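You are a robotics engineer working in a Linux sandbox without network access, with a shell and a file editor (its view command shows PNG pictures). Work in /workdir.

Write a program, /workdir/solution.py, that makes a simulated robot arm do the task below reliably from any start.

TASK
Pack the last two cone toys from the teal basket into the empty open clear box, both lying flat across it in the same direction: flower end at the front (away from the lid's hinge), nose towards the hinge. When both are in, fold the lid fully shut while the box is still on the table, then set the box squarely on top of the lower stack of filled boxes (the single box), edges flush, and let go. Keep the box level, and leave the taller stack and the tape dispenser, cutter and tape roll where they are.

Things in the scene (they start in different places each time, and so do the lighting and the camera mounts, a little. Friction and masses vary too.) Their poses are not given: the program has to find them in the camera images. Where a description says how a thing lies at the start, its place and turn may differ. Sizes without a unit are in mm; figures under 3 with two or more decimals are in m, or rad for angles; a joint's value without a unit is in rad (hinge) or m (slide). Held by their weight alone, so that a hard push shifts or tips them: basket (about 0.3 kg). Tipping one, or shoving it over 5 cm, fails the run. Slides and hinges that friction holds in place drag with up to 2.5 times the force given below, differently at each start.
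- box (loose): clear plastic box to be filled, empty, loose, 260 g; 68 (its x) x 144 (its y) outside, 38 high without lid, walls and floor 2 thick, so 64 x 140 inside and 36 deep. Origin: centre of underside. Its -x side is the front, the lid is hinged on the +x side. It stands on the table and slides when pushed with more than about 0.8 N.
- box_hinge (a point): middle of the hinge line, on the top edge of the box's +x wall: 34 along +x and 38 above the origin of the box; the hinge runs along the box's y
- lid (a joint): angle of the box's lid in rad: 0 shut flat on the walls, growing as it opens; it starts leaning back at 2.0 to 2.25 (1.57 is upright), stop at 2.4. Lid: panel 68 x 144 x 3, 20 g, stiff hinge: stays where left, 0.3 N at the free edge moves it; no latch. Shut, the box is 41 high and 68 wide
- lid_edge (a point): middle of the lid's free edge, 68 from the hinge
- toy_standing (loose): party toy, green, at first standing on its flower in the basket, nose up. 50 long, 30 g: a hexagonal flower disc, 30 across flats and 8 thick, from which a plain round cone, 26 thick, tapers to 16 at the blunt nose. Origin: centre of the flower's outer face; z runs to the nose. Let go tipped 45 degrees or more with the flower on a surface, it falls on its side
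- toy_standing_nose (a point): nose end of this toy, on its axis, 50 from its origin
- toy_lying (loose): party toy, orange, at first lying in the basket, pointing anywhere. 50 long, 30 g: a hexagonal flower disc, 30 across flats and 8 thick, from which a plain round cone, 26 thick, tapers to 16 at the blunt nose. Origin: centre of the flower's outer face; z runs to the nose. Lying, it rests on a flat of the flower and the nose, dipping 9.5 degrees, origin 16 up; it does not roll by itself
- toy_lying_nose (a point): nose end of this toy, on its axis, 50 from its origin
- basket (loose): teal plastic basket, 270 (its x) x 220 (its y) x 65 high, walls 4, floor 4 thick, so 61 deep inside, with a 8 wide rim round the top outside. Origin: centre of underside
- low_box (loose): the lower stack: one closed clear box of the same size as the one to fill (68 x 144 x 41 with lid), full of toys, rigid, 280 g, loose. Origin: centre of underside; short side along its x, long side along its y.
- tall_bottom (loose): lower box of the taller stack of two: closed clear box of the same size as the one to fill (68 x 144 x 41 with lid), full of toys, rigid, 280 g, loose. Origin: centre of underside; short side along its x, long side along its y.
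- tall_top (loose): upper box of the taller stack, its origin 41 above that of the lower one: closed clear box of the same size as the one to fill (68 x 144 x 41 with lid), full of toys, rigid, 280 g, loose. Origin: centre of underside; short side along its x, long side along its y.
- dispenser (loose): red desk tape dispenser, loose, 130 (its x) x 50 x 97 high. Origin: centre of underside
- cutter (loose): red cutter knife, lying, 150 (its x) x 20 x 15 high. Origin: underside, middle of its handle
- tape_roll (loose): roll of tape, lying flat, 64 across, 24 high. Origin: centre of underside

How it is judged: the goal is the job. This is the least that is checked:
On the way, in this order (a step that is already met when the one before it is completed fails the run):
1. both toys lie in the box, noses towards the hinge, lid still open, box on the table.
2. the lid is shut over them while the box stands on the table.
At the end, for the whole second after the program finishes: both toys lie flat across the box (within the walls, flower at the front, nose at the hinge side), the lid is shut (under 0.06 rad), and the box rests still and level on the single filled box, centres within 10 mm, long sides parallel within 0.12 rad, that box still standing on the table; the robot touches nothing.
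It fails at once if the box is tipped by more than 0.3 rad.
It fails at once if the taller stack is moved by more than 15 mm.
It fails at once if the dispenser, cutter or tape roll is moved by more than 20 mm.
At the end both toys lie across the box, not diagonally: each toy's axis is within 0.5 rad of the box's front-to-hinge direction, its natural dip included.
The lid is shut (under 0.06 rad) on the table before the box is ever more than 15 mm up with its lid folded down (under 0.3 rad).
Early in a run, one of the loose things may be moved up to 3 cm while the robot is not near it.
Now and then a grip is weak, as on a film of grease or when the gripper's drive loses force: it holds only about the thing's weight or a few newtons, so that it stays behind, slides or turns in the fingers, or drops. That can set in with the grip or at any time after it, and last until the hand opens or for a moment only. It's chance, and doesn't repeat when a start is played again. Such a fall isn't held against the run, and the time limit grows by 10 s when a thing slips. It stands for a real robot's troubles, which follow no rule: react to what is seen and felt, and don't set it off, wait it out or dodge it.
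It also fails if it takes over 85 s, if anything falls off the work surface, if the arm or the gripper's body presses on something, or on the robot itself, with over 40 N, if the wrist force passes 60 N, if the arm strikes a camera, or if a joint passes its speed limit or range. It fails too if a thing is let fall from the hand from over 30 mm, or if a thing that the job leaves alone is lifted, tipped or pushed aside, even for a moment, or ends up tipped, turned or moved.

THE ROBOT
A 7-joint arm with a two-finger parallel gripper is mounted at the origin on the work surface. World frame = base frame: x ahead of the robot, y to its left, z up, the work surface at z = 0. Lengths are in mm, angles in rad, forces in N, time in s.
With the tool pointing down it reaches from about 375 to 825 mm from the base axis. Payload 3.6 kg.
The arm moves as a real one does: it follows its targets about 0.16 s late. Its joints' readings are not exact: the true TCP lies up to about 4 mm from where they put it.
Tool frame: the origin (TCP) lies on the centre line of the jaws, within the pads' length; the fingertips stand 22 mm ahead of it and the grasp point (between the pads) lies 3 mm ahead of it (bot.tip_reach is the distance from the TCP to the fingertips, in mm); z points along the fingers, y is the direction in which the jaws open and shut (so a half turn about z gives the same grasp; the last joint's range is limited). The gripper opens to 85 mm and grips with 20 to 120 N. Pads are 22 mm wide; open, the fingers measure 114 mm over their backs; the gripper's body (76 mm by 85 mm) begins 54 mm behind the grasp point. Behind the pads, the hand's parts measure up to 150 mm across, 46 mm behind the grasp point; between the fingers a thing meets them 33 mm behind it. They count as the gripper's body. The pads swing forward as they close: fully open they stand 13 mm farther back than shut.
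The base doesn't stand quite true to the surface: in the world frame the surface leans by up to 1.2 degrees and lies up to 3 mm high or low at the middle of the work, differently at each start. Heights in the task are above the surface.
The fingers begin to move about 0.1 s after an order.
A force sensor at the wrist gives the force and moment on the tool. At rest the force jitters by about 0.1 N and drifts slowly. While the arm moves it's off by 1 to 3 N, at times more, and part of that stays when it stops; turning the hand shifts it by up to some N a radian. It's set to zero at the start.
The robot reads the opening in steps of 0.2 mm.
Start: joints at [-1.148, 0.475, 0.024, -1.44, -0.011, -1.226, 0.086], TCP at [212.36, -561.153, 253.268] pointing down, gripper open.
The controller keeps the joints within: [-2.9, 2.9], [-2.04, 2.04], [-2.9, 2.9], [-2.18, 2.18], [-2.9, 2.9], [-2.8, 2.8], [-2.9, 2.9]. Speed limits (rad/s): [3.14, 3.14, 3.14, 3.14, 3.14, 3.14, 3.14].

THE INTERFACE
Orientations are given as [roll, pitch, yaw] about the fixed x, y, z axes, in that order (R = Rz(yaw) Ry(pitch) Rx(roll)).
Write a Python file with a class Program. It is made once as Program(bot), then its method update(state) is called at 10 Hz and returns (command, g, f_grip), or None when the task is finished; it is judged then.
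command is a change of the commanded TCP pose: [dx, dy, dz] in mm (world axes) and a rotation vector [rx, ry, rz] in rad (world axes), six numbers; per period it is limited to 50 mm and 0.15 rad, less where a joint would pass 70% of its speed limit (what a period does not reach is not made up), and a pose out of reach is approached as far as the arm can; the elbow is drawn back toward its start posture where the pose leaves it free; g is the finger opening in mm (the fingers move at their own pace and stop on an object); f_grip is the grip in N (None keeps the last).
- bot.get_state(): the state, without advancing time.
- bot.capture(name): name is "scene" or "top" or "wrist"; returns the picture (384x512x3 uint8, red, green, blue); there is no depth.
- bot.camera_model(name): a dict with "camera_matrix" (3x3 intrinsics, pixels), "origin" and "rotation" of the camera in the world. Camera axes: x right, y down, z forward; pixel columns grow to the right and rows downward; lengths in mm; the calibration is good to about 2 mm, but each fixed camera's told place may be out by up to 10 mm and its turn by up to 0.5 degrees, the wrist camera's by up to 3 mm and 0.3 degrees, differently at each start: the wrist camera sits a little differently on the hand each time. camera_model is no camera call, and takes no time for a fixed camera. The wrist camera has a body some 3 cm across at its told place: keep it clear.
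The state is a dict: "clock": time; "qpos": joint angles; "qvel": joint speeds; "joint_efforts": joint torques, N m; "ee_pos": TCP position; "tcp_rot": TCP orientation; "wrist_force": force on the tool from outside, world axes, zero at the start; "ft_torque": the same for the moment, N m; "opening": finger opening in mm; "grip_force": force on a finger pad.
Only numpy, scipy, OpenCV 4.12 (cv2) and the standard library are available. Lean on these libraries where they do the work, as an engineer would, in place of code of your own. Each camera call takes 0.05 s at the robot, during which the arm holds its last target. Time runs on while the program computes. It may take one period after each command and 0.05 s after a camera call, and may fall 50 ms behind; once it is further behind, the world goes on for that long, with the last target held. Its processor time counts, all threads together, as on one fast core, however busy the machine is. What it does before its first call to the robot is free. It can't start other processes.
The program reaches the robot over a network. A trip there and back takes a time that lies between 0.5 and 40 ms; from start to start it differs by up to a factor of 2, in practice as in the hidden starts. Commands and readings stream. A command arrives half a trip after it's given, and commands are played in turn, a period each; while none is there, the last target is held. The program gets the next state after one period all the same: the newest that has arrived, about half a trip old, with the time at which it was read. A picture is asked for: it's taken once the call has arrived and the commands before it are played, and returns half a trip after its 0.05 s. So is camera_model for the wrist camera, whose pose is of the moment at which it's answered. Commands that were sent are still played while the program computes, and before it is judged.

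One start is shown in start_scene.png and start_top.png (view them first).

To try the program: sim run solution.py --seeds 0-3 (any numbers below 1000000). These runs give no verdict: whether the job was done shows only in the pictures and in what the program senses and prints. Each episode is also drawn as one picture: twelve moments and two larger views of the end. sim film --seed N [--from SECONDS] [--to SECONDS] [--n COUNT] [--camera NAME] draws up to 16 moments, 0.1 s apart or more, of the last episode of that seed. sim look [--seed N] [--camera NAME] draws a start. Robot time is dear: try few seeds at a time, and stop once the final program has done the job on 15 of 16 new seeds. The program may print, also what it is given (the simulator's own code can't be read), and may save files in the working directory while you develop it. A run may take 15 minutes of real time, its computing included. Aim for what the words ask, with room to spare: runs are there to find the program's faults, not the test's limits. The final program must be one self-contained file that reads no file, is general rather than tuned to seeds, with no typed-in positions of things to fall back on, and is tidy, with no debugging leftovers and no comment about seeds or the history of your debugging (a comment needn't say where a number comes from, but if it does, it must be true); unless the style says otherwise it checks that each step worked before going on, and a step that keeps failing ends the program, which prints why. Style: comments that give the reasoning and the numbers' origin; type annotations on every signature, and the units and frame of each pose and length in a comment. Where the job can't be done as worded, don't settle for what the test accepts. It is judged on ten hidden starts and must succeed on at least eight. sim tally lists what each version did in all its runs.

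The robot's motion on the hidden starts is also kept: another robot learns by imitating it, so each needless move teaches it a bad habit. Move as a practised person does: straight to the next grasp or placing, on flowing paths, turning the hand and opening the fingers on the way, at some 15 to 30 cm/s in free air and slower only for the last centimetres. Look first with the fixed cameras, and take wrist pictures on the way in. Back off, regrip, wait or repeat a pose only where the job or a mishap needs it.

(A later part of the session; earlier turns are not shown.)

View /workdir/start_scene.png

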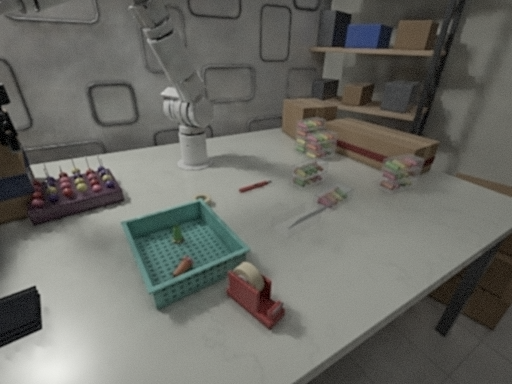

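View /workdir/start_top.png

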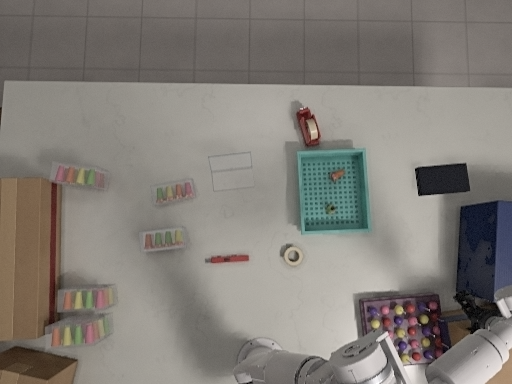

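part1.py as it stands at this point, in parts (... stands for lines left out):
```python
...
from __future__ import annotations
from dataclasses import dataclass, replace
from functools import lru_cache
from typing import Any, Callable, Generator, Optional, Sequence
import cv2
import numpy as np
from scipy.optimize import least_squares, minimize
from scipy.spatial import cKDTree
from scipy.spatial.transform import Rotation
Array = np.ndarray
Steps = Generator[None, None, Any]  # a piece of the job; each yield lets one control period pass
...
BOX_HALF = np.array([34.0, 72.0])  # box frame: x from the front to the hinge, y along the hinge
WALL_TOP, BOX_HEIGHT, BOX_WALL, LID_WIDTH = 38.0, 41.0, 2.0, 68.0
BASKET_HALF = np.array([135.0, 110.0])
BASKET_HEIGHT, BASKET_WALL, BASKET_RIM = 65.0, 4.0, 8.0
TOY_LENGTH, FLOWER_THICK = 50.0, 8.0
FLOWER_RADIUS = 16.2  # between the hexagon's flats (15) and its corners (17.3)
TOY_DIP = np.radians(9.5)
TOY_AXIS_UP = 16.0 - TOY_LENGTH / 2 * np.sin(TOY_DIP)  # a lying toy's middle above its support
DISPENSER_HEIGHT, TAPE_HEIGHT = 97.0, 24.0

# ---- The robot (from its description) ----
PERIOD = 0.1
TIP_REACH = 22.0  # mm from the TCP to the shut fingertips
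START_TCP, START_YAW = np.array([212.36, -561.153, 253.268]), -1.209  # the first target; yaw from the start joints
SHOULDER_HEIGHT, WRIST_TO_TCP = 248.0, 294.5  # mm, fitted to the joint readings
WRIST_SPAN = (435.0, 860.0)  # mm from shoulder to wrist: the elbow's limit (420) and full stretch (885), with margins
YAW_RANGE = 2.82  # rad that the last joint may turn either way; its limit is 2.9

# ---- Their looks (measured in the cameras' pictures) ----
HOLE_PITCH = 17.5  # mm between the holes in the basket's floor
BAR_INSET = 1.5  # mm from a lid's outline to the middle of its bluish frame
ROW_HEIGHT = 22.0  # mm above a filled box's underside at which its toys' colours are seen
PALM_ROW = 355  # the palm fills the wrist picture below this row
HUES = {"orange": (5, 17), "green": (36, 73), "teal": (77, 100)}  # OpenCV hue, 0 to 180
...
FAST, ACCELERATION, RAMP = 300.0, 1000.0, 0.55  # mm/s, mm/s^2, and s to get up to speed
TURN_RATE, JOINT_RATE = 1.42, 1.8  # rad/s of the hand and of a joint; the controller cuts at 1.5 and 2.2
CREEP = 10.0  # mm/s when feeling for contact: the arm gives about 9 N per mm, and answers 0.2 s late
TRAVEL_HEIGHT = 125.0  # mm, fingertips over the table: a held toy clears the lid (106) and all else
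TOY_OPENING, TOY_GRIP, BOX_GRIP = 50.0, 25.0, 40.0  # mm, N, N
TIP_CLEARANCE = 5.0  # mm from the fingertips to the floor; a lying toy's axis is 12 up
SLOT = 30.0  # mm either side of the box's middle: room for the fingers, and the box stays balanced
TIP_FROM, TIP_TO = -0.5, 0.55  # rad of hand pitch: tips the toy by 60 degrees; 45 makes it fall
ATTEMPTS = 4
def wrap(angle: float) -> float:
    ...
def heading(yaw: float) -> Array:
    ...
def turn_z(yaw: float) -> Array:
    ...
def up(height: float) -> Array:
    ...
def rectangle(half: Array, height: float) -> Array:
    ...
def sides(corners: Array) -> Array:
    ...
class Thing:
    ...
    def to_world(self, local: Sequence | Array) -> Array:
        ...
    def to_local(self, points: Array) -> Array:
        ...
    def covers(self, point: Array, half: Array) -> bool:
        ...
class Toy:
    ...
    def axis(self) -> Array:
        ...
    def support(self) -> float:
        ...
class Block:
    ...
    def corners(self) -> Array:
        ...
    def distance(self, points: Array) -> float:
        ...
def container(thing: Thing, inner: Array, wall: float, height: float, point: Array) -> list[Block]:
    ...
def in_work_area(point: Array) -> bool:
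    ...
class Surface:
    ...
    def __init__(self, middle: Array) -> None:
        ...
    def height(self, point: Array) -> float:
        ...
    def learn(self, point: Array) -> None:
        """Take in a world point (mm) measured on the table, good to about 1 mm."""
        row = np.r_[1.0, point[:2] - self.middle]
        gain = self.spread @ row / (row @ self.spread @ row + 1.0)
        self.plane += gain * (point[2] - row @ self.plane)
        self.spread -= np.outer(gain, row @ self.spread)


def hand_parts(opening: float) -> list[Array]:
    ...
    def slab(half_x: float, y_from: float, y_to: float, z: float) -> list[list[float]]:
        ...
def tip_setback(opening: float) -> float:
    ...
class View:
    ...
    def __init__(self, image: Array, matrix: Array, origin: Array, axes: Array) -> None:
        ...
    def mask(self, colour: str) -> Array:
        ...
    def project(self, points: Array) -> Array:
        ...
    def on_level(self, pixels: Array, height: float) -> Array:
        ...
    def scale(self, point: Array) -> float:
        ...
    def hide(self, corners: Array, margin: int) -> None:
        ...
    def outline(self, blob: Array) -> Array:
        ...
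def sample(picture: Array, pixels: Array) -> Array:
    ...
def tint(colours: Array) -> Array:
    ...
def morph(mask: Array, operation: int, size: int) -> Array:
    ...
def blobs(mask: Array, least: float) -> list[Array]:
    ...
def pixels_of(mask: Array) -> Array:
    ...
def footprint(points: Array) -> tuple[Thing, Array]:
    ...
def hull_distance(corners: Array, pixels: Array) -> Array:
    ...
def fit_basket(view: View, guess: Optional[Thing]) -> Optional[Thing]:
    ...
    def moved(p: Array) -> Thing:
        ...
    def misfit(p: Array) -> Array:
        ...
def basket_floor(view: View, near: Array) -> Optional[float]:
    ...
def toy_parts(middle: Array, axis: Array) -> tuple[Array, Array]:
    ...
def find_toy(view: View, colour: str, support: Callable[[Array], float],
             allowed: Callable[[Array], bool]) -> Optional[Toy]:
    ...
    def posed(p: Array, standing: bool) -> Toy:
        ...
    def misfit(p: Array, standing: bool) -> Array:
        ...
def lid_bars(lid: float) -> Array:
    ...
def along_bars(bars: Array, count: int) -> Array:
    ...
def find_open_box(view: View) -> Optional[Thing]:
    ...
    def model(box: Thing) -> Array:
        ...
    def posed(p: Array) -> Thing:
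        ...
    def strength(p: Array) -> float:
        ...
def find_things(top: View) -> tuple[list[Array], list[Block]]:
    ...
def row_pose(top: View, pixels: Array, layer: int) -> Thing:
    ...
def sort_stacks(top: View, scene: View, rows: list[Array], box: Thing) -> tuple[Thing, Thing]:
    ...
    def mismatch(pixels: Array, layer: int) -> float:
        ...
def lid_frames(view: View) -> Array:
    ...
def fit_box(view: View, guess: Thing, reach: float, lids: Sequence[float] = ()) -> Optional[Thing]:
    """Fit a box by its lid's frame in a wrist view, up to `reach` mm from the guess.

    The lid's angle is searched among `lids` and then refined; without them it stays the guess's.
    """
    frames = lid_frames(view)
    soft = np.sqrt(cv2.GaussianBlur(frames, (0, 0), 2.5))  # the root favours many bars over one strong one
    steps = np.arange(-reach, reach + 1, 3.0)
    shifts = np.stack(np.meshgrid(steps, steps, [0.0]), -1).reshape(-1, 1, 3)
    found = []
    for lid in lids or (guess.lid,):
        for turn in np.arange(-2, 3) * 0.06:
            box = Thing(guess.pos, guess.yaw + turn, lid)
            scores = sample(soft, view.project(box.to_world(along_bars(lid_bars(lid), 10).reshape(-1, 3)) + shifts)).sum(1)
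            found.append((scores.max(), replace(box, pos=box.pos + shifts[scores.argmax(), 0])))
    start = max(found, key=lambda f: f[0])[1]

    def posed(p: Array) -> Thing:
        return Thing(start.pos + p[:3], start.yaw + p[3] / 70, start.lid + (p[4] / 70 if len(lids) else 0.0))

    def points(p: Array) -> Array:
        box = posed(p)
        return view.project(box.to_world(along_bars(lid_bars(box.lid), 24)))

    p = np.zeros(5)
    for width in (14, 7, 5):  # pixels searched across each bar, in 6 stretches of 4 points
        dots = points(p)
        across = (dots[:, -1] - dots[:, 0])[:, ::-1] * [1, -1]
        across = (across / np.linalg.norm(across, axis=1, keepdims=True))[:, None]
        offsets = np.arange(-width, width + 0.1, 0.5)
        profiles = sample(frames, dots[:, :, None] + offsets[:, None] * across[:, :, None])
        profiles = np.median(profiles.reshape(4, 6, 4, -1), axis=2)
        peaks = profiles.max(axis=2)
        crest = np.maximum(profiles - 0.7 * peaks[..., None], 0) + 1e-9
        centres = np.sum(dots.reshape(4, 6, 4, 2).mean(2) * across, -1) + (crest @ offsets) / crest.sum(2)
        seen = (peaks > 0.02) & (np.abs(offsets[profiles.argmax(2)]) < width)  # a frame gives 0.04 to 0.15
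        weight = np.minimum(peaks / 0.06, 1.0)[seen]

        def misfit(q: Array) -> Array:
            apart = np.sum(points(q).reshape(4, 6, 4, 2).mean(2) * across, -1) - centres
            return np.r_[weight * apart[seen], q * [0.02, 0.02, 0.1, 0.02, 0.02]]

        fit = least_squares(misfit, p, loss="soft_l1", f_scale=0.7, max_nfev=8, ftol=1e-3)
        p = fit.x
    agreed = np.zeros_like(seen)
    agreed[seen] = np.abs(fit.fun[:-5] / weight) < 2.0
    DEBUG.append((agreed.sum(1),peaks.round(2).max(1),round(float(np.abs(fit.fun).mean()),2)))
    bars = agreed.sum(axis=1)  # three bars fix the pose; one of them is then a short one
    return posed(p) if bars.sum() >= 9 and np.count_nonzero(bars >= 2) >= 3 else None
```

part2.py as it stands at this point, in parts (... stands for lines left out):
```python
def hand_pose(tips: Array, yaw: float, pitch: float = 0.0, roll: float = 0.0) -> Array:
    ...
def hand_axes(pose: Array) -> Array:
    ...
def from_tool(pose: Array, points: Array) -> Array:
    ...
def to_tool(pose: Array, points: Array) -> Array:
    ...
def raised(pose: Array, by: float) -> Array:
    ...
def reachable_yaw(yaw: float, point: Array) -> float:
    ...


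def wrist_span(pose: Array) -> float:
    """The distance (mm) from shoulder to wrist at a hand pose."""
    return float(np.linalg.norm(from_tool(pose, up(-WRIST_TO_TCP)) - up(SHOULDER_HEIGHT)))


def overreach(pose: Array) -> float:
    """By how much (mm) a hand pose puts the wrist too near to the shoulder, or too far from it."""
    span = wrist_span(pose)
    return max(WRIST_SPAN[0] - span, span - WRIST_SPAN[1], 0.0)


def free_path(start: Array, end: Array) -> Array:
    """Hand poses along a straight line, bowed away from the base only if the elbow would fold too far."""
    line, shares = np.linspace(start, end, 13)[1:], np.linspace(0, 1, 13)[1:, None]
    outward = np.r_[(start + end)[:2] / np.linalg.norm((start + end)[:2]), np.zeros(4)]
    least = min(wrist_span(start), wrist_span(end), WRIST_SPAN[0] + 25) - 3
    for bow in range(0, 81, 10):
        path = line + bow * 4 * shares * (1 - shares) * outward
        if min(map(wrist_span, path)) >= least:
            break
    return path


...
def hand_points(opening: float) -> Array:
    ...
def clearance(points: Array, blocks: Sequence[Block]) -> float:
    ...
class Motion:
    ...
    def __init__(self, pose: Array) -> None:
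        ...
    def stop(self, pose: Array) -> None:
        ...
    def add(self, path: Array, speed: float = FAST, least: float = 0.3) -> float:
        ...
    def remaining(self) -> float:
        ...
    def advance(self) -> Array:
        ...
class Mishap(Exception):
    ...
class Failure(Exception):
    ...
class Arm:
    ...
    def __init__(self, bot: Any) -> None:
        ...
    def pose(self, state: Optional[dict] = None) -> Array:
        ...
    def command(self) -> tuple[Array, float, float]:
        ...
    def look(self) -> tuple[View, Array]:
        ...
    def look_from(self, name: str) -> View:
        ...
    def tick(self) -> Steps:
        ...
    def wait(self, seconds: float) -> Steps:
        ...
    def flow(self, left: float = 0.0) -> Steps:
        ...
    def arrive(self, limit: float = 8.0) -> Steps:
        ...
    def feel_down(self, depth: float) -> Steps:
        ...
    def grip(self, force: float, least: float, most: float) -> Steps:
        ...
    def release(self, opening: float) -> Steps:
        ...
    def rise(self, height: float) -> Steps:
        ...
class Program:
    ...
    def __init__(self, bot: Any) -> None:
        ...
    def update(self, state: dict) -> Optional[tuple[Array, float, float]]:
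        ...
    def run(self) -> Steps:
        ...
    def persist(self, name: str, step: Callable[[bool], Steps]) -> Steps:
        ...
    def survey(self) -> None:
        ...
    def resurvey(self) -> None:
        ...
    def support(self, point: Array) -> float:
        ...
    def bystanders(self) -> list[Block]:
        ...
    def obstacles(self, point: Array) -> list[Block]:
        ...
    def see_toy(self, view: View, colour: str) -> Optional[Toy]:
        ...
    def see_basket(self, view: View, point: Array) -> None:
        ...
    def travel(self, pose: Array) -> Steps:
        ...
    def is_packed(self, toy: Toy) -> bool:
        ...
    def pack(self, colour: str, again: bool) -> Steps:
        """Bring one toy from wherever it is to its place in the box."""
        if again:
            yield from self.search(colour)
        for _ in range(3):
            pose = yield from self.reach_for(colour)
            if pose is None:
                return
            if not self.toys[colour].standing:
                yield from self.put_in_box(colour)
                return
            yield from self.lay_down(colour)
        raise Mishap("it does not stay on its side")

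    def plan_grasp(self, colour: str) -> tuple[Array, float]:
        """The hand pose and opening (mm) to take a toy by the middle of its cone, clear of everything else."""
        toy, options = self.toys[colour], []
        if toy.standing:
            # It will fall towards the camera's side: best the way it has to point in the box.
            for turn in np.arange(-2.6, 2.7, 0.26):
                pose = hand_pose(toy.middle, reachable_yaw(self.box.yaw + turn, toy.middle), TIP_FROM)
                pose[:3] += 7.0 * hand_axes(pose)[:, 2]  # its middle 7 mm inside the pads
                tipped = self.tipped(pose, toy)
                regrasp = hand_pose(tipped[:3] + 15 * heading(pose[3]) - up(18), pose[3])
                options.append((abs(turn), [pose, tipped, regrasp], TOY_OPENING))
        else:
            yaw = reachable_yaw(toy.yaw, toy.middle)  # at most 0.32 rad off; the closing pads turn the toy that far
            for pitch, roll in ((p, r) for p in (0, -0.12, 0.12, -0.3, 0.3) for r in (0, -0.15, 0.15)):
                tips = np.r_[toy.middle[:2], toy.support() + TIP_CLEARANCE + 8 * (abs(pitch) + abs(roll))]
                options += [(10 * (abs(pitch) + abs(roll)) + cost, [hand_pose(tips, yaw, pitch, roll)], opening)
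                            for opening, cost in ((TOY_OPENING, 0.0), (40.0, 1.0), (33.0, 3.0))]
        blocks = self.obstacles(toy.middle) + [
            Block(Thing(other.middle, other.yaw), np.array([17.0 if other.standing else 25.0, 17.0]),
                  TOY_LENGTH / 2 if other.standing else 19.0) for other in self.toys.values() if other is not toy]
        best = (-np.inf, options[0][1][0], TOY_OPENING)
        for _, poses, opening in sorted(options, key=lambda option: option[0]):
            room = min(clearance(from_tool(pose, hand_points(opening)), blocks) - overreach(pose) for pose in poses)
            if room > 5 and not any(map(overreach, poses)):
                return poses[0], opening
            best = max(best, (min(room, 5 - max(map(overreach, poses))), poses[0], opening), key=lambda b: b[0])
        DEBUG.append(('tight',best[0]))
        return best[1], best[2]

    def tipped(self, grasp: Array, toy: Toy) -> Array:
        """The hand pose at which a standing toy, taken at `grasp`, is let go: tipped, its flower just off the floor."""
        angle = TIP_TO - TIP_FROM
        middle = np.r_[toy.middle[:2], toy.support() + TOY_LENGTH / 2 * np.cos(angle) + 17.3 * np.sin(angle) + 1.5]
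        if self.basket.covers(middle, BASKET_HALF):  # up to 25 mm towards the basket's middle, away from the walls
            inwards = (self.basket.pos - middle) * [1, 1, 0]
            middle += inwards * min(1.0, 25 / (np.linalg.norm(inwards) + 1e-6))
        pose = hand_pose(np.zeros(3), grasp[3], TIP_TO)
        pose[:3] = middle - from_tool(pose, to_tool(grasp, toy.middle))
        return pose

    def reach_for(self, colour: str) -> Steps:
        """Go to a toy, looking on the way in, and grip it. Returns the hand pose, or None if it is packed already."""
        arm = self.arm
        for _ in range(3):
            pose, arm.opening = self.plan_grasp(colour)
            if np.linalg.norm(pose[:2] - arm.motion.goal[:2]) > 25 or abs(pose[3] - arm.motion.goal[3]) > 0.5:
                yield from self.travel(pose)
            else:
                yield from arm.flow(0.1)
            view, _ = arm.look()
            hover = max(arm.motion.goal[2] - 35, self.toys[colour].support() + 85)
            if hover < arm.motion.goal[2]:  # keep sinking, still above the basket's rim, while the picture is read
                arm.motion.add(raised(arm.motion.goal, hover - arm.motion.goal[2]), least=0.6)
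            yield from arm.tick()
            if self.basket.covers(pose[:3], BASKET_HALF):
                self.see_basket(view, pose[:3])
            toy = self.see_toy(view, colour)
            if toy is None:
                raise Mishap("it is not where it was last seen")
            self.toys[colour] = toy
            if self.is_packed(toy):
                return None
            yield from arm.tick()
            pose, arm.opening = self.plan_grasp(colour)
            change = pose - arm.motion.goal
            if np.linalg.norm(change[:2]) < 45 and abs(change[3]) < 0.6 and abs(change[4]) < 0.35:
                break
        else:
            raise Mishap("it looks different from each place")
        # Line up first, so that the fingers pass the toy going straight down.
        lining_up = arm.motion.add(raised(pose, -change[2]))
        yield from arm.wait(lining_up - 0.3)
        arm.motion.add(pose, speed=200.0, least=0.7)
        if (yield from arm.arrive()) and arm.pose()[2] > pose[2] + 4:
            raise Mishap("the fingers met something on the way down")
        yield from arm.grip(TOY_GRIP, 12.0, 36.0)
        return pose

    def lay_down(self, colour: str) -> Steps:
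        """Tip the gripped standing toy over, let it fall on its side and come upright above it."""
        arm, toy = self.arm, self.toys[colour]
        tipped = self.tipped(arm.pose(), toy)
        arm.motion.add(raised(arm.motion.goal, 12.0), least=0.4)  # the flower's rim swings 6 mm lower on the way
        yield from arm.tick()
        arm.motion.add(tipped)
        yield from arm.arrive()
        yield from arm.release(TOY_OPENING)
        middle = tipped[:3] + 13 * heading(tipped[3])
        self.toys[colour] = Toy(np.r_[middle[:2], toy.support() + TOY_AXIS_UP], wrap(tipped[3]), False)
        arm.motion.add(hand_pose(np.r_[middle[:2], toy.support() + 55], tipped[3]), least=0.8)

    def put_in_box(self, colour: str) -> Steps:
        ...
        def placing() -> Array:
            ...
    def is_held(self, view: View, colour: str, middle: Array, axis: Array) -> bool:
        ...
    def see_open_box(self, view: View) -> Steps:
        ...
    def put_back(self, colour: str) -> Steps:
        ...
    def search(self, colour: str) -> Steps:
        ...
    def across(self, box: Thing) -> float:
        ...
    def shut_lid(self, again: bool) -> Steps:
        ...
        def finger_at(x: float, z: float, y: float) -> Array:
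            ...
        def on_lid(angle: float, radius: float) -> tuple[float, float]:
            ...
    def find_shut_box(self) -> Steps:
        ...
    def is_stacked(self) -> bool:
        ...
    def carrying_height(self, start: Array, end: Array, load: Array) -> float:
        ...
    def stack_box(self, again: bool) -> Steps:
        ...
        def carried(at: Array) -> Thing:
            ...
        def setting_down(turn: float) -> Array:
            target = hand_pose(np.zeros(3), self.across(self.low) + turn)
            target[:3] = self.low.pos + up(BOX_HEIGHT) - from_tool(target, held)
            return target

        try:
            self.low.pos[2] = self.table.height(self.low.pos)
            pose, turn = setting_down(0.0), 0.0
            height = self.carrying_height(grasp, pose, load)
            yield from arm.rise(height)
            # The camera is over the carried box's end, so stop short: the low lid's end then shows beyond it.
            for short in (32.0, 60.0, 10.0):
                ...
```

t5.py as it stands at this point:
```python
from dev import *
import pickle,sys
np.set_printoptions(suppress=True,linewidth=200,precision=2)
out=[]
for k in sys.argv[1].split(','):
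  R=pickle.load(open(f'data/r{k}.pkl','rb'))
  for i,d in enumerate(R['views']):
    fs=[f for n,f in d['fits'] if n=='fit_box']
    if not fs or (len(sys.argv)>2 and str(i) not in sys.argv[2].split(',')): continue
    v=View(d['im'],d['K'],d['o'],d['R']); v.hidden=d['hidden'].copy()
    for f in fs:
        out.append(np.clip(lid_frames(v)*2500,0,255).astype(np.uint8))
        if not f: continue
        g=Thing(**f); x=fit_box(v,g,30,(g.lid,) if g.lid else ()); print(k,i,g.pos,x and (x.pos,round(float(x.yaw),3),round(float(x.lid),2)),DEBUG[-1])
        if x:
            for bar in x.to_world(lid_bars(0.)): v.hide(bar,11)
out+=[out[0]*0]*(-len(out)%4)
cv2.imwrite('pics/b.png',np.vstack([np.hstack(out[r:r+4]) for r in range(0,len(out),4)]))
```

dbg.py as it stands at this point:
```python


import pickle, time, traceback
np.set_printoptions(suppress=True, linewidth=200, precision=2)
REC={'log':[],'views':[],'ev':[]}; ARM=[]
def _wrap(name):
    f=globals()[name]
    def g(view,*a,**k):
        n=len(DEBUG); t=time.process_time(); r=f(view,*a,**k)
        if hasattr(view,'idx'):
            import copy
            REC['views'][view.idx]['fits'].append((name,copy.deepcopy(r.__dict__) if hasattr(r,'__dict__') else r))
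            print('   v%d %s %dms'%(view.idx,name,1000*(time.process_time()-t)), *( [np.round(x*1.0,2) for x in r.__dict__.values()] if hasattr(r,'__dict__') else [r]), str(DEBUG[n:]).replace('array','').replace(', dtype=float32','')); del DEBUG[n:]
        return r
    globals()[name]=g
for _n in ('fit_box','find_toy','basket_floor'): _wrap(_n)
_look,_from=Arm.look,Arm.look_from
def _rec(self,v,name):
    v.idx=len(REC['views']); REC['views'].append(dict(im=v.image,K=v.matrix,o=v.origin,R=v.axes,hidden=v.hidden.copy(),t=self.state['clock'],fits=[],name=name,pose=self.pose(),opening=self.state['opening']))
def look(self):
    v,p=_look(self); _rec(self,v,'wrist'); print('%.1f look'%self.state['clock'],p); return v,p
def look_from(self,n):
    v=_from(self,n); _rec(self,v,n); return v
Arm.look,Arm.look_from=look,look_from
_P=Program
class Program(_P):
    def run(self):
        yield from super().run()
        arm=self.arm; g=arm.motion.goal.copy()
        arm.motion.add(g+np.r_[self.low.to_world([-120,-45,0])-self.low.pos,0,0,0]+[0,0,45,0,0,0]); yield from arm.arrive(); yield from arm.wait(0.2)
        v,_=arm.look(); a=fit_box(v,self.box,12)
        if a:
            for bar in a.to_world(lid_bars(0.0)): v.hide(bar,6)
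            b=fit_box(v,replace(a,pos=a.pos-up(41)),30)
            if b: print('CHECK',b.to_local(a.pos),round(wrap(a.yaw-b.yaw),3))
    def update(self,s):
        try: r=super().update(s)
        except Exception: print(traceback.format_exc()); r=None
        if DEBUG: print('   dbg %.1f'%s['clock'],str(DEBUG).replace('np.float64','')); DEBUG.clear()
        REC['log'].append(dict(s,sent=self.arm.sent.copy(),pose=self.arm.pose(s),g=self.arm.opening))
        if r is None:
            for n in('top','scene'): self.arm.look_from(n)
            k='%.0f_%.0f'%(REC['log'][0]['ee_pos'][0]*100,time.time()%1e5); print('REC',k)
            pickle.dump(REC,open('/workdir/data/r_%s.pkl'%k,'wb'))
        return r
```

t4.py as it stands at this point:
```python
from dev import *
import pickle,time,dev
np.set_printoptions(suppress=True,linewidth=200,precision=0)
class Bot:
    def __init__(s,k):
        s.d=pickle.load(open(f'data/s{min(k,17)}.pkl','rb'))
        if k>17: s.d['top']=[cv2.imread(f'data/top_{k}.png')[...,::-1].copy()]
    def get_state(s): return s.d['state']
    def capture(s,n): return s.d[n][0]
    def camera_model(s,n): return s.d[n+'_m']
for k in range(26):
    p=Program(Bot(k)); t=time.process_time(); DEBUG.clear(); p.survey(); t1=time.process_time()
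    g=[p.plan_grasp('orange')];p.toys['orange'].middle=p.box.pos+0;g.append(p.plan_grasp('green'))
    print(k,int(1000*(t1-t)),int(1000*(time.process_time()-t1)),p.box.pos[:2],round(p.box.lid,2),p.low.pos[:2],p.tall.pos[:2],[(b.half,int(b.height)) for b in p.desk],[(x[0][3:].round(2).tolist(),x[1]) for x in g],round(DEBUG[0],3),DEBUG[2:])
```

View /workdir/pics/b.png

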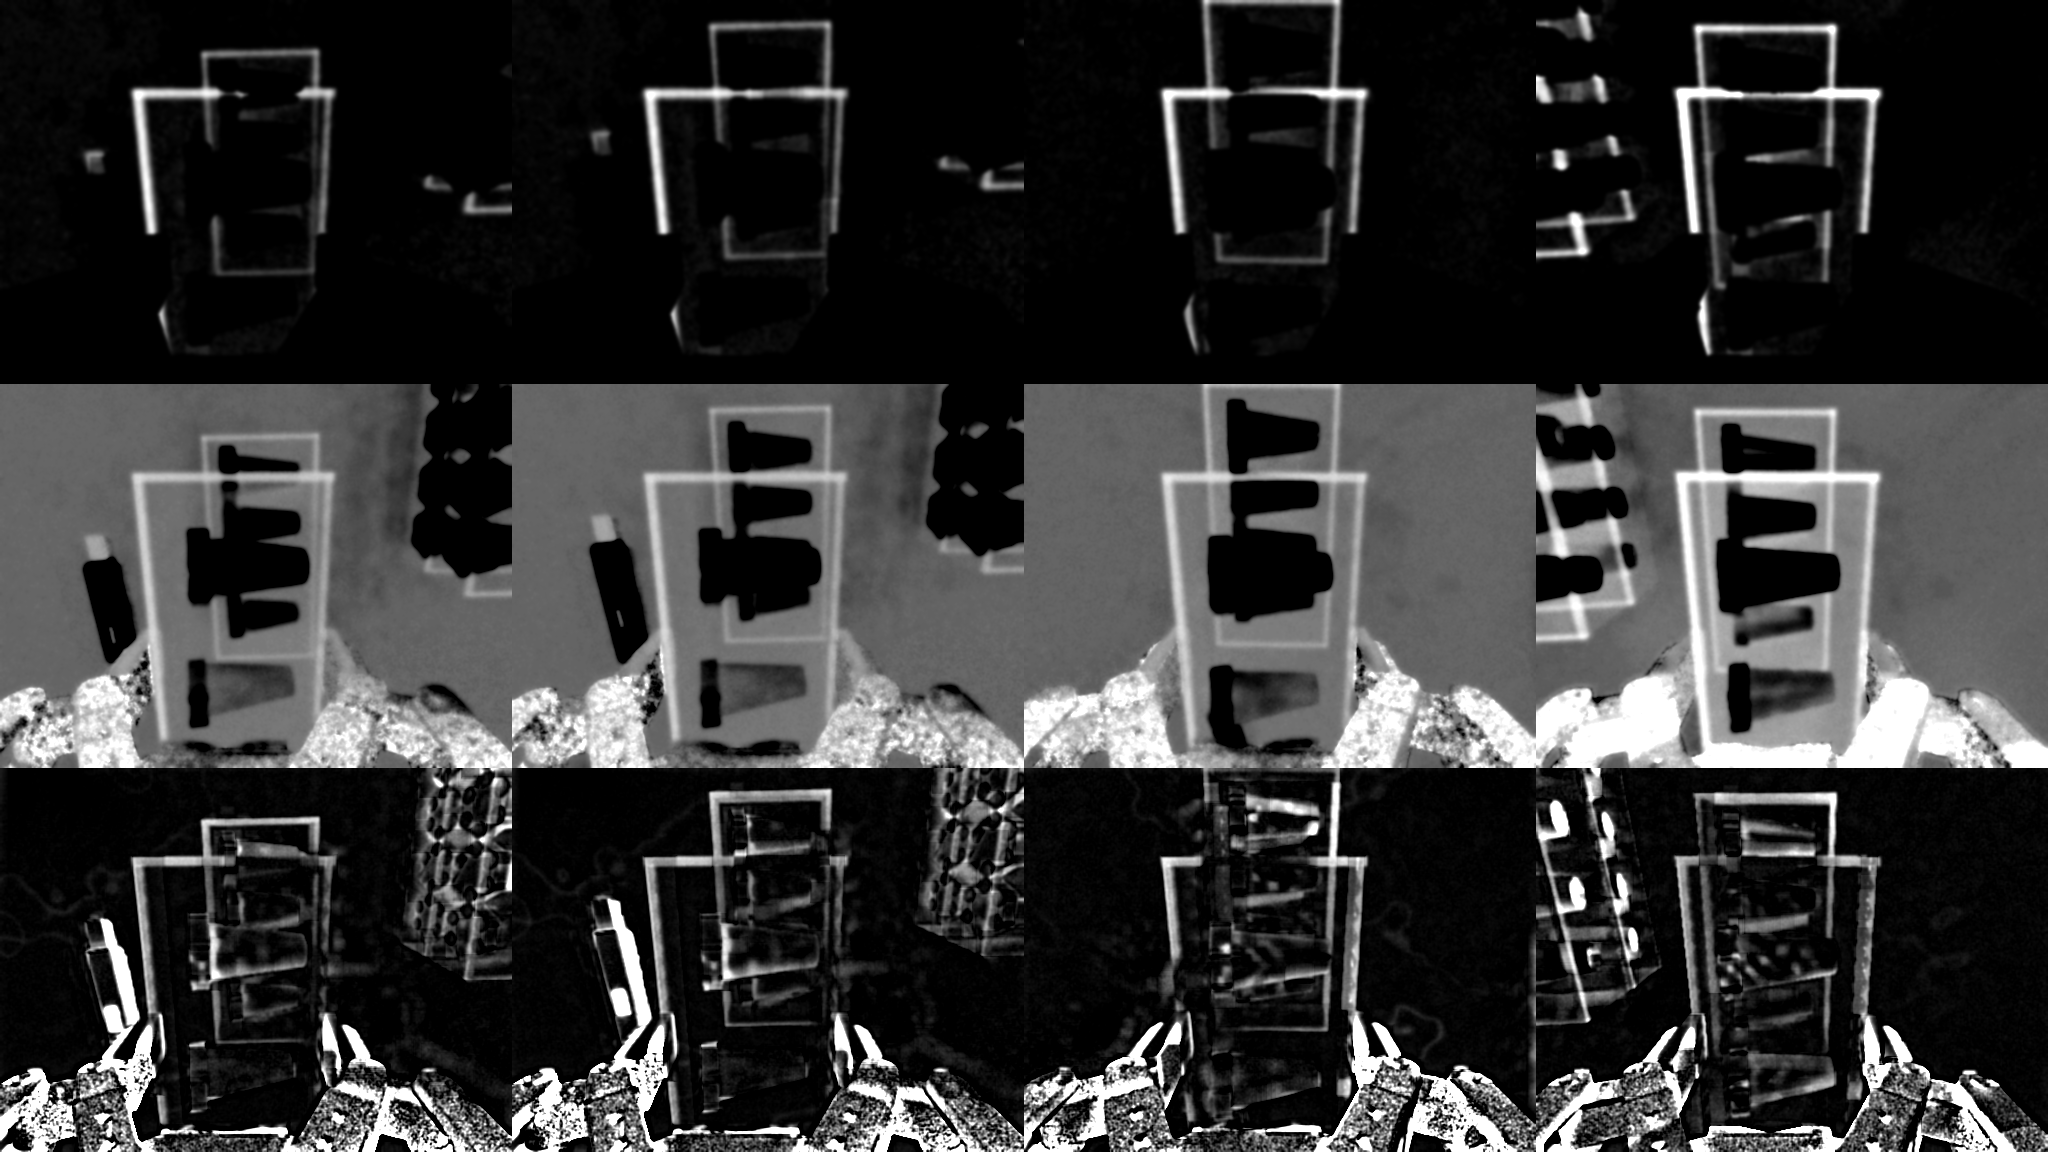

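```bash
cd /workdir; python3 - <<'E'
s=open('part1.py').read()
s=s.replace('''        seen = (peaks > 0.02) & (np.abs(offsets[profiles.argmax(2)]) < width)  # a frame gives 0.04 to 0.15
        weight = np.minimum(peaks / 0.06, 1.0)[seen]
''','''        strong = max(np.sort(peaks, axis=None)[-4], 0.02)  # with the light a frame gives 0.02 to 0.08, noise 0.003
        seen = (peaks > 0.33 * strong) & (np.abs(offsets[profiles.argmax(2)]) < width)
        weight = np.minimum(peaks / strong, 1.0)[seen]
''').replace("bars.sum() >= 9","bars.sum() >= 8")
s=s.replace('''        row = np.r_[1.0, point[:2] - self.middle]
''','''        row = np.r_[1.0, point[:2] - self.middle]
        self.spread[0, 0] += 2.0  # the arm's own error changes with its pose, so the newest measurement counts most
''')
open('part1.py','w').write(s)
s=open('part2.py').read()
s=s.replace("(32.0, 60.0, 10.0)","(27.0, 55.0, 0.0)")
s=s.replace('''        arm.motion.add(raised(arm.motion.goal, 12.0), least=0.4)  # the flower's rim swings 6 mm lower on the way
        yield from arm.tick()
        arm.motion.add(tipped)
''','''        # Turn it well off the floor: its rim swings 6 mm lower on the way, and a touch would turn it back.
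        arm.motion.add(raised(arm.motion.goal, 20.0), least=0.5)
        yield from arm.wait(0.2)
        yield from arm.wait(arm.motion.add(raised(tipped, 15.0)) - 0.5)
        arm.motion.add(tipped, least=0.6)
''').replace("17.3 * np.sin(angle) + 1.5]","17.3 * np.sin(angle) + 3.0]")
a=s.index("    def plan_grasp("); b=s.index("    def tipped(")
s=s[:a]+'''    def plan_grasp(self, colour: str, margin: float) -> tuple[Array, float]:
        """The hand pose and opening (mm) to take a toy by the middle of its cone.

        It is the cheapest that keeps `margin` mm from obstacles and from the ends of the arm's reach,
        or else the one with most room.
        """
        toy, options = self.toys[colour], []
        if toy.standing:
            # It will fall towards the camera's side: best the way the hand points now and will point in the box.
            now = self.arm.motion.goal[3]
            for turn in np.arange(-15, 16) * 0.2:
                pose = hand_pose(toy.middle, reachable_yaw(now + turn, toy.middle), TIP_FROM)
                pose[:3] += 7.0 * hand_axes(pose)[:, 2]  # its middle 7 mm inside the pads
                tipped = self.tipped(pose, toy)
                regrasp = hand_pose(tipped[:3] + 15 * heading(pose[3]) - up(20), pose[3])
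                options.append((abs(pose[3] - now) + 0.5 * abs(pose[3] - self.box.yaw), [pose, tipped, regrasp], TOY_OPENING))
        else:
            yaw = reachable_yaw(toy.yaw, toy.middle)  # at most 0.32 rad off; the closing pads turn the toy that far
            for pitch, roll in ((p, r) for p in (0, -0.12, 0.12, -0.3, 0.3) for r in (0, -0.15, 0.15)):
                tips = np.r_[toy.middle[:2], toy.support() + TIP_CLEARANCE + 8 * (abs(pitch) + abs(roll))]
                options += [(10 * (abs(pitch) + abs(roll)) + cost, [hand_pose(tips, yaw, pitch, roll)], opening)
                            for opening, cost in ((TOY_OPENING, 0.0), (40.0, 1.0), (33.0, 3.0))]
        blocks = self.obstacles(toy.middle) + [
            Block(Thing(other.middle, other.yaw), np.array([17.0 if other.standing else 25.0, 17.0]),
                  TOY_LENGTH / 2 if other.standing else 19.0) for other in self.toys.values() if other is not toy]
        blocks = [block for block in blocks if block.distance(toy.middle[None]) < 170]
        tried = []
        for _, poses, opening in sorted(options, key=lambda option: option[0]):
            room = min(reach_left(pose) for pose in poses) / 3  # the wrist moves three times as far as the hand's body
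            if room > -margin:
                room = min(room, *(clearance(from_tool(pose, hand_points(opening)), blocks) for pose in poses))
            if room > margin:
                return poses[0], opening
            tried.append((room, poses[0], opening))
        DEBUG.append(('tight',max(t[0] for t in tried)))
        return max(tried, key=lambda option: option[0])[1:]

'''+s[b:]
s=s.replace('''def overreach(pose: Array) -> float:
    """By how much (mm) a hand pose puts the wrist too near to the shoulder, or too far from it."""
    span = wrist_span(pose)
    return max(WRIST_SPAN[0] - span, span - WRIST_SPAN[1], 0.0)''','''def reach_left(pose: Array) -> float:
    """How far (mm) the wrist is from being too near to the shoulder, or too far from it, at a hand pose."""
    span = wrist_span(pose)
    return min(span - WRIST_SPAN[0], WRIST_SPAN[1] - span)''').replace("WRIST_SPAN[0] + 25","WRIST_SPAN[0] + 45")
s=s.replace('''            pose, arm.opening = self.plan_grasp(colour)
            if np''','''            pose, arm.opening = self.plan_grasp(colour, 4.0 if near else 9.0)  # a rough place needs more room
            if np''').replace('''            pose, arm.opening = self.plan_grasp(colour)
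            change''','''            pose, arm.opening = self.plan_grasp(colour, 3.0)
            change''')
s=s.replace('''        for _ in range(3):
            pose, arm.opening = self.plan_grasp(colour, 4.0''','''        for _ in range(3):
            near = np.linalg.norm(self.toys[colour].middle[:2] - arm.motion.goal[:2]) < 25
            pose, arm.opening = self.plan_grasp(colour, 4.0''').replace("if np.linalg.norm(pose[:2] - arm.motion.goal[:2]) > 25 or abs(pose[3]","if not near or abs(pose[3]")
open('part2.py','w').write(s)
s=open('part1.py').read()
s=s.replace("WRIST_SPAN = (435.0, 860.0)  # mm from shoulder to wrist: the elbow's limit (420) and full stretch (885), with margins","WRIST_SPAN = (418.0, 880.0)  # mm from shoulder to wrist with the elbow at its limit, and nearly straight")
open('part1.py','w').write(s)
E
cat part1.py part2.py > dev.py; python3 t5.py 0,1,2,3 | sed 's/array//g; s/, dtype=float32//'; cat > vmax.py <<'E'
import pickle,sys,numpy as np
for k in sys.argv[1].split(','):
    L=pickle.load(open(f'data/r{k}.pkl','rb'))['log']
    print(k,'fast',[(round(s['clock'],1),int(abs(s['qvel']).argmax())+1,round(float(abs(s['qvel']).max()),2)) for s in L if abs(s['qvel']).max()>1.95],'q4 %.2f q7 %.2f'%(max(abs(s['qpos'][3]) for s in L),max(abs(s['qpos'][6]) for s in L)),'F',[(round(s['clock'],1),round(float(np.linalg.norm(s['wrist_force'])))) for s in L if np.linalg.norm(s['wrist_force'])>7])
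E
python3 vmax.py 0,1,2,3
sed -i "s/g=\[p.plan_grasp('orange')\];p.toys\['orange'\].middle=p.box.pos+0;g.append(p.plan_grasp('green'))/g=[p.plan_grasp('orange',9)];p.toys['orange'].middle=p.box.pos+0;p.arm.motion.goal[3]=p.box.yaw;g.append(p.plan_grasp('green',9))/; s/\[(b.half,int(b.height)) for b in p.desk\],/[int(b.height) for b in p.desk],/" t4.py;  OMP_NUM_THREADS=1 python3 t4.py | sed 's/array//g'
```

```text
0 3 [508.14 124.57   7.75] (([508.15, 124.56,   7.76]), 0.098, 2.13) (([6, 6, 0, 6]), ([0.06, 0.06, 0.02, 0.07]), 0.16)
0 8 [507.06 123.87   8.06] (([507.07, 123.87,   8.09]), 0.094, 2.15) (([6, 6, 0, 6]), ([0.06, 0.05, 0.01, 0.07]), 0.17)
0 9 [508.76 124.35   8.76] (([508.79, 124.34,   8.79]), 0.094, 2.12) (([6, 5, 1, 6]), ([0.07, 0.05, 0.02, 0.07]), 0.14)
0 10 [511.8  123.99   6.02] (([511.84, 124.01,   6.05]), 0.097, 0.0) (([6, 6, 3, 4]), ([0.08, 0.07, 0.04, 0.06]), 0.15)
0 11 [649.53 221.55  73.57] (([649.47, 221.58,  73.6 ]), -0.004, 0.0) (([4, 6, 2, 0]), ([0.08, 0.08, 0.05, 0.  ]), 0.27)
0 11 [646.69 253.35   9.37] (([646.7 , 253.35,   9.37]), 0.002, 0.0) (([3, 6, 6, 5]), ([0.05, 0.06, 0.05, 0.02]), 0.11)
0 12 [646.48 253.51  49.08] (([646.47, 253.51,  49.07]), -0.006, 0.0) (([6, 6, 4, 6]), ([0.06, 0.07, 0.03, 0.06]), 0.24)
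0 13 [646.58 254.47  48.07] (([646.56, 254.47,  48.07]), -0.008, 0.0) (([3, 6, 6, 6]), ([0.07, 0.07, 0.03, 0.05]), 0.3)
1 3 [486.9    9.83   2.48] (([486.71,   9.79,   2.54]), 0.146, 2.07) (([6, 6, 0, 4]), ([0.04, 0.04, 0.01, 0.04]), 0.46)
1 10 [483.11   8.4    3.51] (([483.18,   8.42,   3.55]), 0.148, 2.13) (([6, 6, 0, 6]), ([0.04, 0.04, 0.01, 0.04]), 0.1)
1 11 [484.35   9.32   4.15] (([484.36,   9.32,   4.16]), 0.147, 2.12) (([6, 5, 0, 6]), ([0.05, 0.04, 0.01, 0.04]), 0.07)
1 12 [484.87   6.43   1.4 ] (([484.86,   6.43,   1.32]), 0.147, 0.0) (([6, 6, 5, 0]), ([0.05, 0.05, 0.03, 0.01]), 0.03)
1 14 [506.11 181.53  91.16] (([506.11, 181.53,  91.14]), 0.041, 0.0) (([2, 6, 2, 0]), ([0.06, 0.05, 0.03, 0.  ]), 0.09)
1 15 [502.46 218.87  93.77] (([502.45, 218.87,  93.77]), 0.039, 0.0) (([2, 6, 2, 0]), ([0.06, 0.06, 0.03, 0.  ]), 0.1)
2 3 [643.08  15.53   2.46] (([643.1 ,  15.53,   2.48]), -0.023, 2.17) (([6, 6, 0, 6]), ([0.06, 0.06, 0.02, 0.06]), 0.12)
2 9 [642.48  15.86   2.75] (([642.01,  15.78,   2.34]), -0.023, 2.2) (([6, 5, 0, 6]), ([0.07, 0.03, 0.01, 0.05]), 0.15)
2 10 [644.32  15.55   4.64] (([644.34,  15.53,   4.66]), -0.027, 2.15) (([6, 5, 0, 6]), ([0.07, 0.04, 0.02, 0.08]), 0.08)
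2 11 [647.63  14.08   1.05] (([647.65,  14.08,   1.05]), -0.02, 0.0) (([6, 6, 3, 4]), ([0.08, 0.07, 0.04, 0.06]), 0.13)
2 12 [574.29 227.15  64.6 ] (([574.22, 227.18,  64.61]), 0.115, 0.0) (([4, 6, 2, 0]), ([0.08, 0.08, 0.05, 0.  ]), 0.36)
2 12 [561.91 256.09   5.31] (([561.91, 256.09,   5.35]), 0.106, 0.0) (([5, 6, 5, 0]), ([0.04, 0.06, 0.05, 0.01]), 0.07)
2 13 [561.46 256.1   44.58] (([561.45, 256.1 ,  44.58]), 0.097, 0.0) (([6, 6, 3, 6]), ([0.06, 0.07, 0.04, 0.06]), 0.3)
2 14 [561.92 256.65  44.71] (([561.92, 256.65,  44.7 ]), 0.094, 0.0) (([3, 6, 6, 6]), ([0.06, 0.07, 0.03, 0.05]), 0.19)
3 3 [622.15 -32.71   3.99] (([622.1 , -32.72,   3.99]), 0.037, 2.15) (([6, 6, 0, 6]), ([0.05, 0.05, 0.01, 0.05]), 0.14)
3 8 [622.18 -32.25   4.56] (([622.31, -32.24,   4.65]), 0.037, 2.15) (([6, 6, 0, 6]), ([0.05, 0.04, 0.01, 0.05]), 0.13)
3 9 [623.52 -32.11   4.96] (([623.51, -32.1 ,   4.96]), 0.038, 2.13) (([6, 5, 0, 6]), ([0.05, 0.04, 0.02, 0.06]), 0.06)
3 10 [624.63 -32.1    2.12] (([624.63, -32.1 ,   2.12]), 0.036, 0.0) (([6, 6, 5, 5]), ([0.05, 0.05, 0.04, 0.04]), 0.2)
3 11 [404.55 265.35  68.18] (([404.55, 265.36,  68.18]), 0.063, 0.0) (([3, 6, 2, 0]), ([0.06, 0.06, 0.04, 0.  ]), 0.31)
3 11 [401.79 308.3   -0.17] (([401.79, 308.23,   0.1 ]), 0.047, 0.0) (([3, 6, 5, 6]), ([0.04, 0.04, 0.04, 0.02]), 0.12)
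3 12 [401.36 307.98  40.58] (([401.31, 307.97,  40.53]), 0.038, 0.0) (([6, 6, 6, 6]), ([0.05, 0.05, 0.03, 0.05]), 0.23)
3 13 [400.1  308.12  39.65] (([400.22, 308.13,  39.6 ]), 0.038, 0.0) (([3, 6, 6, 6]), ([0.04, 0.04, 0.02, 0.04]), 0.15)
0 fast [(10.6, 7, 2.04), (10.7, 7, 2.13), (10.8, 7, 2.16), (10.9, 7, 2.14), (11.0, 7, 2.0)] q4 2.06 q7 2.62 F [(3.8, 9), (3.9, 14), (4.0, 17), (4.1, 8), (14.7, 13), (14.8, 12), (26.3, 9), (28.2, 11), (28.3, 12), (28.4, 9), (28.5, 8)]
1 fast [(18.3, 7, 2.09), (18.4, 7, 2.16), (18.5, 7, 2.17), (18.6, 7, 2.19), (18.7, 7, 2.15), (18.8, 7, 2.02)] q4 2.11 q7 2.05 F [(13.5, 8), (13.6, 12), (13.8, 8), (13.9, 10), (14.0, 11), (14.1, 10), (14.2, 9), (14.3, 9), (14.4, 8), (14.5, 7), (14.6, 7), (14.7, 8), (14.8, 11), (14.9, 14), (15.0, 13), (22.8, 11), (22.9, 22), (33.8, 12), (35.6, 12), (35.7, 13), (35.8, 10), (35.9, 8)]
2 fast [(10.0, 7, 2.05), (10.1, 7, 2.09), (10.2, 7, 2.0), (12.7, 7, 1.96), (12.8, 7, 2.1), (12.9, 7, 2.11), (13.0, 7, 1.98)] q4 1.99 q7 2.05 F [(16.8, 8), (16.9, 16), (19.6, 7), (28.6, 8), (28.7, 11), (30.6, 10), (30.7, 10), (34.2, 10)]
3 fast [] q4 2.09 q7 2.02 F [(25.8, 8), (25.9, 11), (27.6, 11), (27.8, 11), (27.9, 7), (32.0, 14)]
0 333 12 [505. 114.] 2.19 [651. 256.] [485. 342.] [97, 97, 24] [([-3.11, 0.0, 0.0], 50.0), ([-2.31, -0.5, 0.0], 50.0)] 0.038 [('tight', 8.820773466234598)]
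1 238 10 [485.  41.] 2.15 [505. 231.] [640. 298.] [97, 97, 24] [([0.47, 0.0, 0.0], 50.0), ([-2.06, -0.5, 0.0], 50.0)] 0.038 []
2 237 11 [652.  19.] 2.26 [561. 235.] [449. 289.] [97, 97, 24] [([-2.07, 0.0, 0.0], 50.0), ([1.58, -0.5, 0.0], 50.0)] 0.045 []
3 254 10 [640. -38.] 2.19 [399. 299.] [651. 264.] [97, 97, 24, 24] [([-0.02, 0.0, 0.0], 50.0), ([1.23, -0.5, 0.0], 50.0)] 0.045 []
4 232 10 [570.  -2.] 2.3 [602. 286.] [407. 319.] [97, 97, 24] [([-0.15, 0.0, 0.0], 50.0), ([1.44, -0.5, 0.0], 50.0)] 0.024 []
5 223 4 [553.  85.] 2.18 [498. 278.] [614. 321.] [97, 97, 24, 24] [([-1.53, 0.0, 0.0], 50.0), ([0.15, -0.5, 0.0], 50.0)] 0.04 []
6 252 10 [603.   5.] 2.13 [495. 340.] [409. 170.] [97, 24] [([2.15, -0.12, 0.0], 50.0), ([0.18, -0.5, 0.0], 50.0)] 0.038 []
7 236 12 [516.  44.] 2.21 [645. 177.] [413. 302.] [97, 97, 24] [([-1.33, 0.0, 0.0], 50.0), ([1.41, -0.5, 0.0], 50.0)] 0.04 []
8 241 4 [510.  57.] 2.22 [624. 303.] [464. 295.] [97, 97, 24] [([-1.54, 0.0, 0.0], 50.0), ([-0.3, -0.5, 0.0], 50.0)] 0.03 []
9 237 5 [500. -33.] 2.25 [574. 370.] [462. 321.] [97, 97, 24] [([-2.85, -0.12, 0.0], 50.0), ([-0.07, -0.5, 0.0], 50.0)] 0.035 []
10 239 9 [540.  84.] 2.27 [610. 373.] [438. 341.] [97, 97, 24] [([-1.18, 0.0, 0.0], 40.0), ([1.43, -0.5, 0.0], 50.0)] 0.037 []
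11 244 5 [448.  58.] 2.22 [520. 353.] [407. 307.] [97, 97, 24] [([0.03, 0.0, 0.0], 50.0), ([0.24, -0.5, 0.0], 50.0)] 0.018 []
12 303 13 [619.  33.] 2.28 [578. 248.] [424. 271.] [97, 97, 24] [([0.36, 0.0, 0.0], 50.0), ([-1.4, -0.5, 0.0], 50.0)] 0.041 []
13 309 17 [571. 144.] 2.06 [565. 376.] [433. 327.] [97, 24] [([2.23, 0.0, 0.0], 50.0), ([-1.26, -0.5, 0.0], 50.0)] 0.04 []
14 242 4 [618. 116.] 2.23 [522. 370.] [640. 342.] [97, 97, 24, 24] [([-2.97, 0.0, 0.0], 50.0), ([0.3, -0.5, 0.0], 50.0)] 0.041 []
15 240 4 [646.  64.] 2.12 [582. 402.] [446. 325.] [97, 24] [([2.22, 0.0, 0.0], 40.0), ([-0.2, -0.5, 0.0], 50.0)] 0.042 []
16 234 10 [522.  18.] 2.08 [657. 251.] [453. 289.] [97, 97, 24] [([1.35, 0.0, 0.0], 40.0), ([-1.46, -0.5, 0.0], 50.0)] 0.039 []
17 239 7 [542. -55.] 2.22 [624. 308.] [441. 300.] [97, 24] [([0.75, 0.0, 0.0], 50.0), ([-0.3, -0.5, 0.0], 50.0)] 0.035 []
18 254 4 [571. -63.] 2.28 [548. 232.] [423. 276.] [97, 97, 24] [([1.29, 0.0, 0.0], 50.0), ([0.02, -0.5, 0.0], 50.0)] 0.026 []
19 243 7 [568.  63.] 2.17 [624. 379.] [322. 365.] [97, 97, 24] [([-0.4, 0.12, 0.0], 50.0), ([0.79, -0.5, 0.0], 50.0)] 0.037 []
20 265 5 [474.   8.] 2.04 [577. 294.] [425. 326.] [97, 24] [([-1.54, 0.0, 0.0], 50.0), ([-0.07, -0.5, 0.0], 50.0)] 0.025 []
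21 268 5 [584. -27.] 2.14 [578. 353.] [378. 416.] [97, 97, 24] [([1.09, 0.0, 0.0], 50.0), ([-0.48, -0.5, 0.0], 50.0)] 0.042 []
22 257 5 [607.  99.] 2.11 [416. 408.] [585. 322.] [97, 97, 24, 24] [([-2.8, 0.0, 0.0], 50.0), ([0.41, -0.5, 0.0], 50.0)] 0.043 []
23 253 11 [603. -16.] 2.21 [575. 397.] [451. 302.] [97, 97, 24] [([-0.94, 0.0, 0.15], 50.0), ([-1.61, -0.5, 0.0], 50.0)] 0.038 []
24 247 10 [581. -28.] 2.14 [393. 305.] [506. 342.] [97, 97, 24, 24] [([-0.76, 0.0, 0.0], 50.0), ([1.26, -0.5, 0.0], 50.0)] 0.041 []
25 261 7 [538.  48.] 2.23 [507. 425.] [401. 319.] [97, 24] [([2.37, 0.0, 0.0], 50.0), ([1.41, -0.5, 0.0], 50.0)] 0.035 []
```

```bash
cd /workdir; sed -i 's/seen = (peaks > 0.33 \* strong)/seen = (peaks > max(0.15 * strong, 0.006))/; s/weight = np.minimum(peaks \/ strong, 1.0)\[seen\]/weight = np.sqrt(np.minimum(peaks \/ strong, 1.0))[seen]/' part1.py; cat part1.py part2.py > dev.py; python3 t5.py 0,1,2,3 | sed 's/array//g; s/, dtype=float32//'
```

```text
0 3 [508.14 124.57   7.75] (([508.02, 124.54,   7.74]), 0.098, 2.13) (([6, 6, 6, 6]), ([0.06, 0.06, 0.02, 0.07]), 0.15)
0 8 [507.06 123.87   8.06] (([507.49, 123.93,   8.16]), 0.094, 2.14) (([6, 6, 6, 6]), ([0.06, 0.05, 0.01, 0.07]), 0.18)
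0 9 [508.76 124.35   8.76] (([508.82, 124.36,   8.81]), 0.094, 2.12) (([6, 5, 6, 6]), ([0.07, 0.05, 0.02, 0.07]), 0.15)
0 10 [511.8  123.99   6.02] (([511.71, 123.97,   5.81]), 0.097, 0.0) (([6, 6, 3, 4]), ([0.08, 0.07, 0.04, 0.06]), 0.38)
0 11 [649.53 221.55  73.57] (([649.52, 221.55,  73.58]), -0.004, 0.0) (([4, 6, 2, 0]), ([0.08, 0.08, 0.05, 0.  ]), 0.31)
0 11 [646.69 253.35   9.37] (([646.7 , 253.36,   9.26]), 0.002, 0.0) (([4, 6, 6, 5]), ([0.05, 0.06, 0.05, 0.02]), 0.21)
0 12 [646.48 253.51  49.08] (([646.37, 253.49,  48.98]), -0.006, 0.0) (([6, 6, 5, 6]), ([0.06, 0.07, 0.03, 0.06]), 0.34)
0 13 [646.58 254.47  48.07] (([646.22, 254.47,  48.04]), -0.01, 0.0) (([2, 6, 6, 6]), ([0.07, 0.06, 0.03, 0.05]), 0.36)
1 3 [486.9    9.83   2.48] (([483.95,   9.13,   2.12]), 0.146, 2.12) (([6, 6, 6, 2]), ([0.04, 0.04, 0.01, 0.04]), 0.51)
1 10 [483.11   8.4    3.51] (([483.14,   8.42,   3.55]), 0.148, 2.13) (([6, 6, 6, 6]), ([0.04, 0.04, 0.01, 0.04]), 0.11)
1 11 [484.35   9.32   4.15] (([483.91,   9.27,   4.  ]), 0.147, 2.13) (([6, 5, 5, 6]), ([0.05, 0.04, 0.01, 0.04]), 0.13)
1 12 [484.87   6.43   1.4 ] (([484.83,   6.44,   0.38]), 0.146, 0.0) (([6, 6, 5, 2]), ([0.05, 0.05, 0.03, 0.01]), 0.23)
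1 14 [506.11 181.53  91.16] (([506.24, 181.55,  91.05]), 0.044, 0.0) (([2, 6, 2, 0]), ([0.06, 0.05, 0.03, 0.  ]), 0.21)
1 15 [502.46 218.87  93.77] (([502.46, 218.87,  93.76]), 0.039, 0.0) (([2, 6, 2, 0]), ([0.06, 0.06, 0.03, 0.  ]), 0.11)
2 3 [643.08  15.53   2.46] (([643.39,  15.51,   2.54]), -0.023, 2.17) (([6, 6, 6, 6]), ([0.06, 0.06, 0.02, 0.06]), 0.12)
2 9 [642.48  15.86   2.75] (([642.67,  15.77,   2.56]), -0.023, 2.18) (([6, 5, 6, 6]), ([0.07, 0.03, 0.01, 0.05]), 0.14)
2 10 [644.32  15.55   4.64] (([644.45,  15.54,   4.7 ]), -0.027, 2.15) (([6, 5, 6, 6]), ([0.07, 0.04, 0.02, 0.08]), 0.13)
2 11 [647.63  14.08   1.05] (([647.6 ,  14.07,   0.98]), -0.019, 0.0) (([6, 6, 3, 4]), ([0.08, 0.07, 0.04, 0.06]), 0.17)
2 12 [574.29 227.15  64.6 ] (([574.3 , 227.15,  64.57]), 0.117, 0.0) (([4, 5, 2, 0]), ([0.08, 0.08, 0.05, 0.  ]), 0.41)
2 12 [561.91 256.09   5.31] (([561.91, 256.11,   5.22]), 0.106, 0.0) (([6, 6, 5, 0]), ([0.04, 0.06, 0.05, 0.01]), 0.09)
2 13 [561.46 256.1   44.58] (([561.35, 256.06,  44.48]), 0.096, 0.0) (([6, 6, 3, 6]), ([0.06, 0.07, 0.04, 0.06]), 0.4)
2 14 [561.92 256.65  44.71] (([561.83, 256.63,  44.62]), 0.092, 0.0) (([3, 6, 6, 6]), ([0.06, 0.07, 0.03, 0.05]), 0.25)
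3 3 [622.15 -32.71   3.99] (([622.4 , -32.74,   4.11]), 0.038, 2.15) (([6, 6, 6, 6]), ([0.05, 0.05, 0.01, 0.05]), 0.15)
3 8 [622.18 -32.25   4.56] (([621.67, -32.24,   4.35]), 0.037, 2.16) (([6, 6, 5, 6]), ([0.05, 0.04, 0.01, 0.05]), 0.19)
3 9 [623.52 -32.11   4.96] (([622.9 , -32.15,   4.71]), 0.038, 2.14) (([6, 5, 5, 6]), ([0.05, 0.04, 0.02, 0.06]), 0.12)
3 10 [624.63 -32.1    2.12] (([624.58, -32.12,   2.03]), 0.036, 0.0) (([6, 6, 5, 5]), ([0.05, 0.05, 0.04, 0.04]), 0.25)
3 11 [404.55 265.35  68.18] (([404.62, 265.4 ,  68.18]), 0.064, 0.0) (([4, 6, 2, 0]), ([0.06, 0.06, 0.04, 0.  ]), 0.35)
3 11 [401.79 308.3   -0.17] (([401.76, 308.22,   0.13]), 0.046, 0.0) (([4, 6, 5, 6]), ([0.04, 0.04, 0.04, 0.02]), 0.15)
3 12 [401.36 307.98  40.58] (([401.22, 307.94,  40.43]), 0.038, 0.0) (([6, 6, 6, 6]), ([0.05, 0.05, 0.03, 0.05]), 0.29)
3 13 [400.1  308.12  39.65] (([400.21, 308.13,  39.55]), 0.037, 0.0) (([3, 6, 6, 6]), ([0.04, 0.04, 0.02, 0.04]), 0.17)
```

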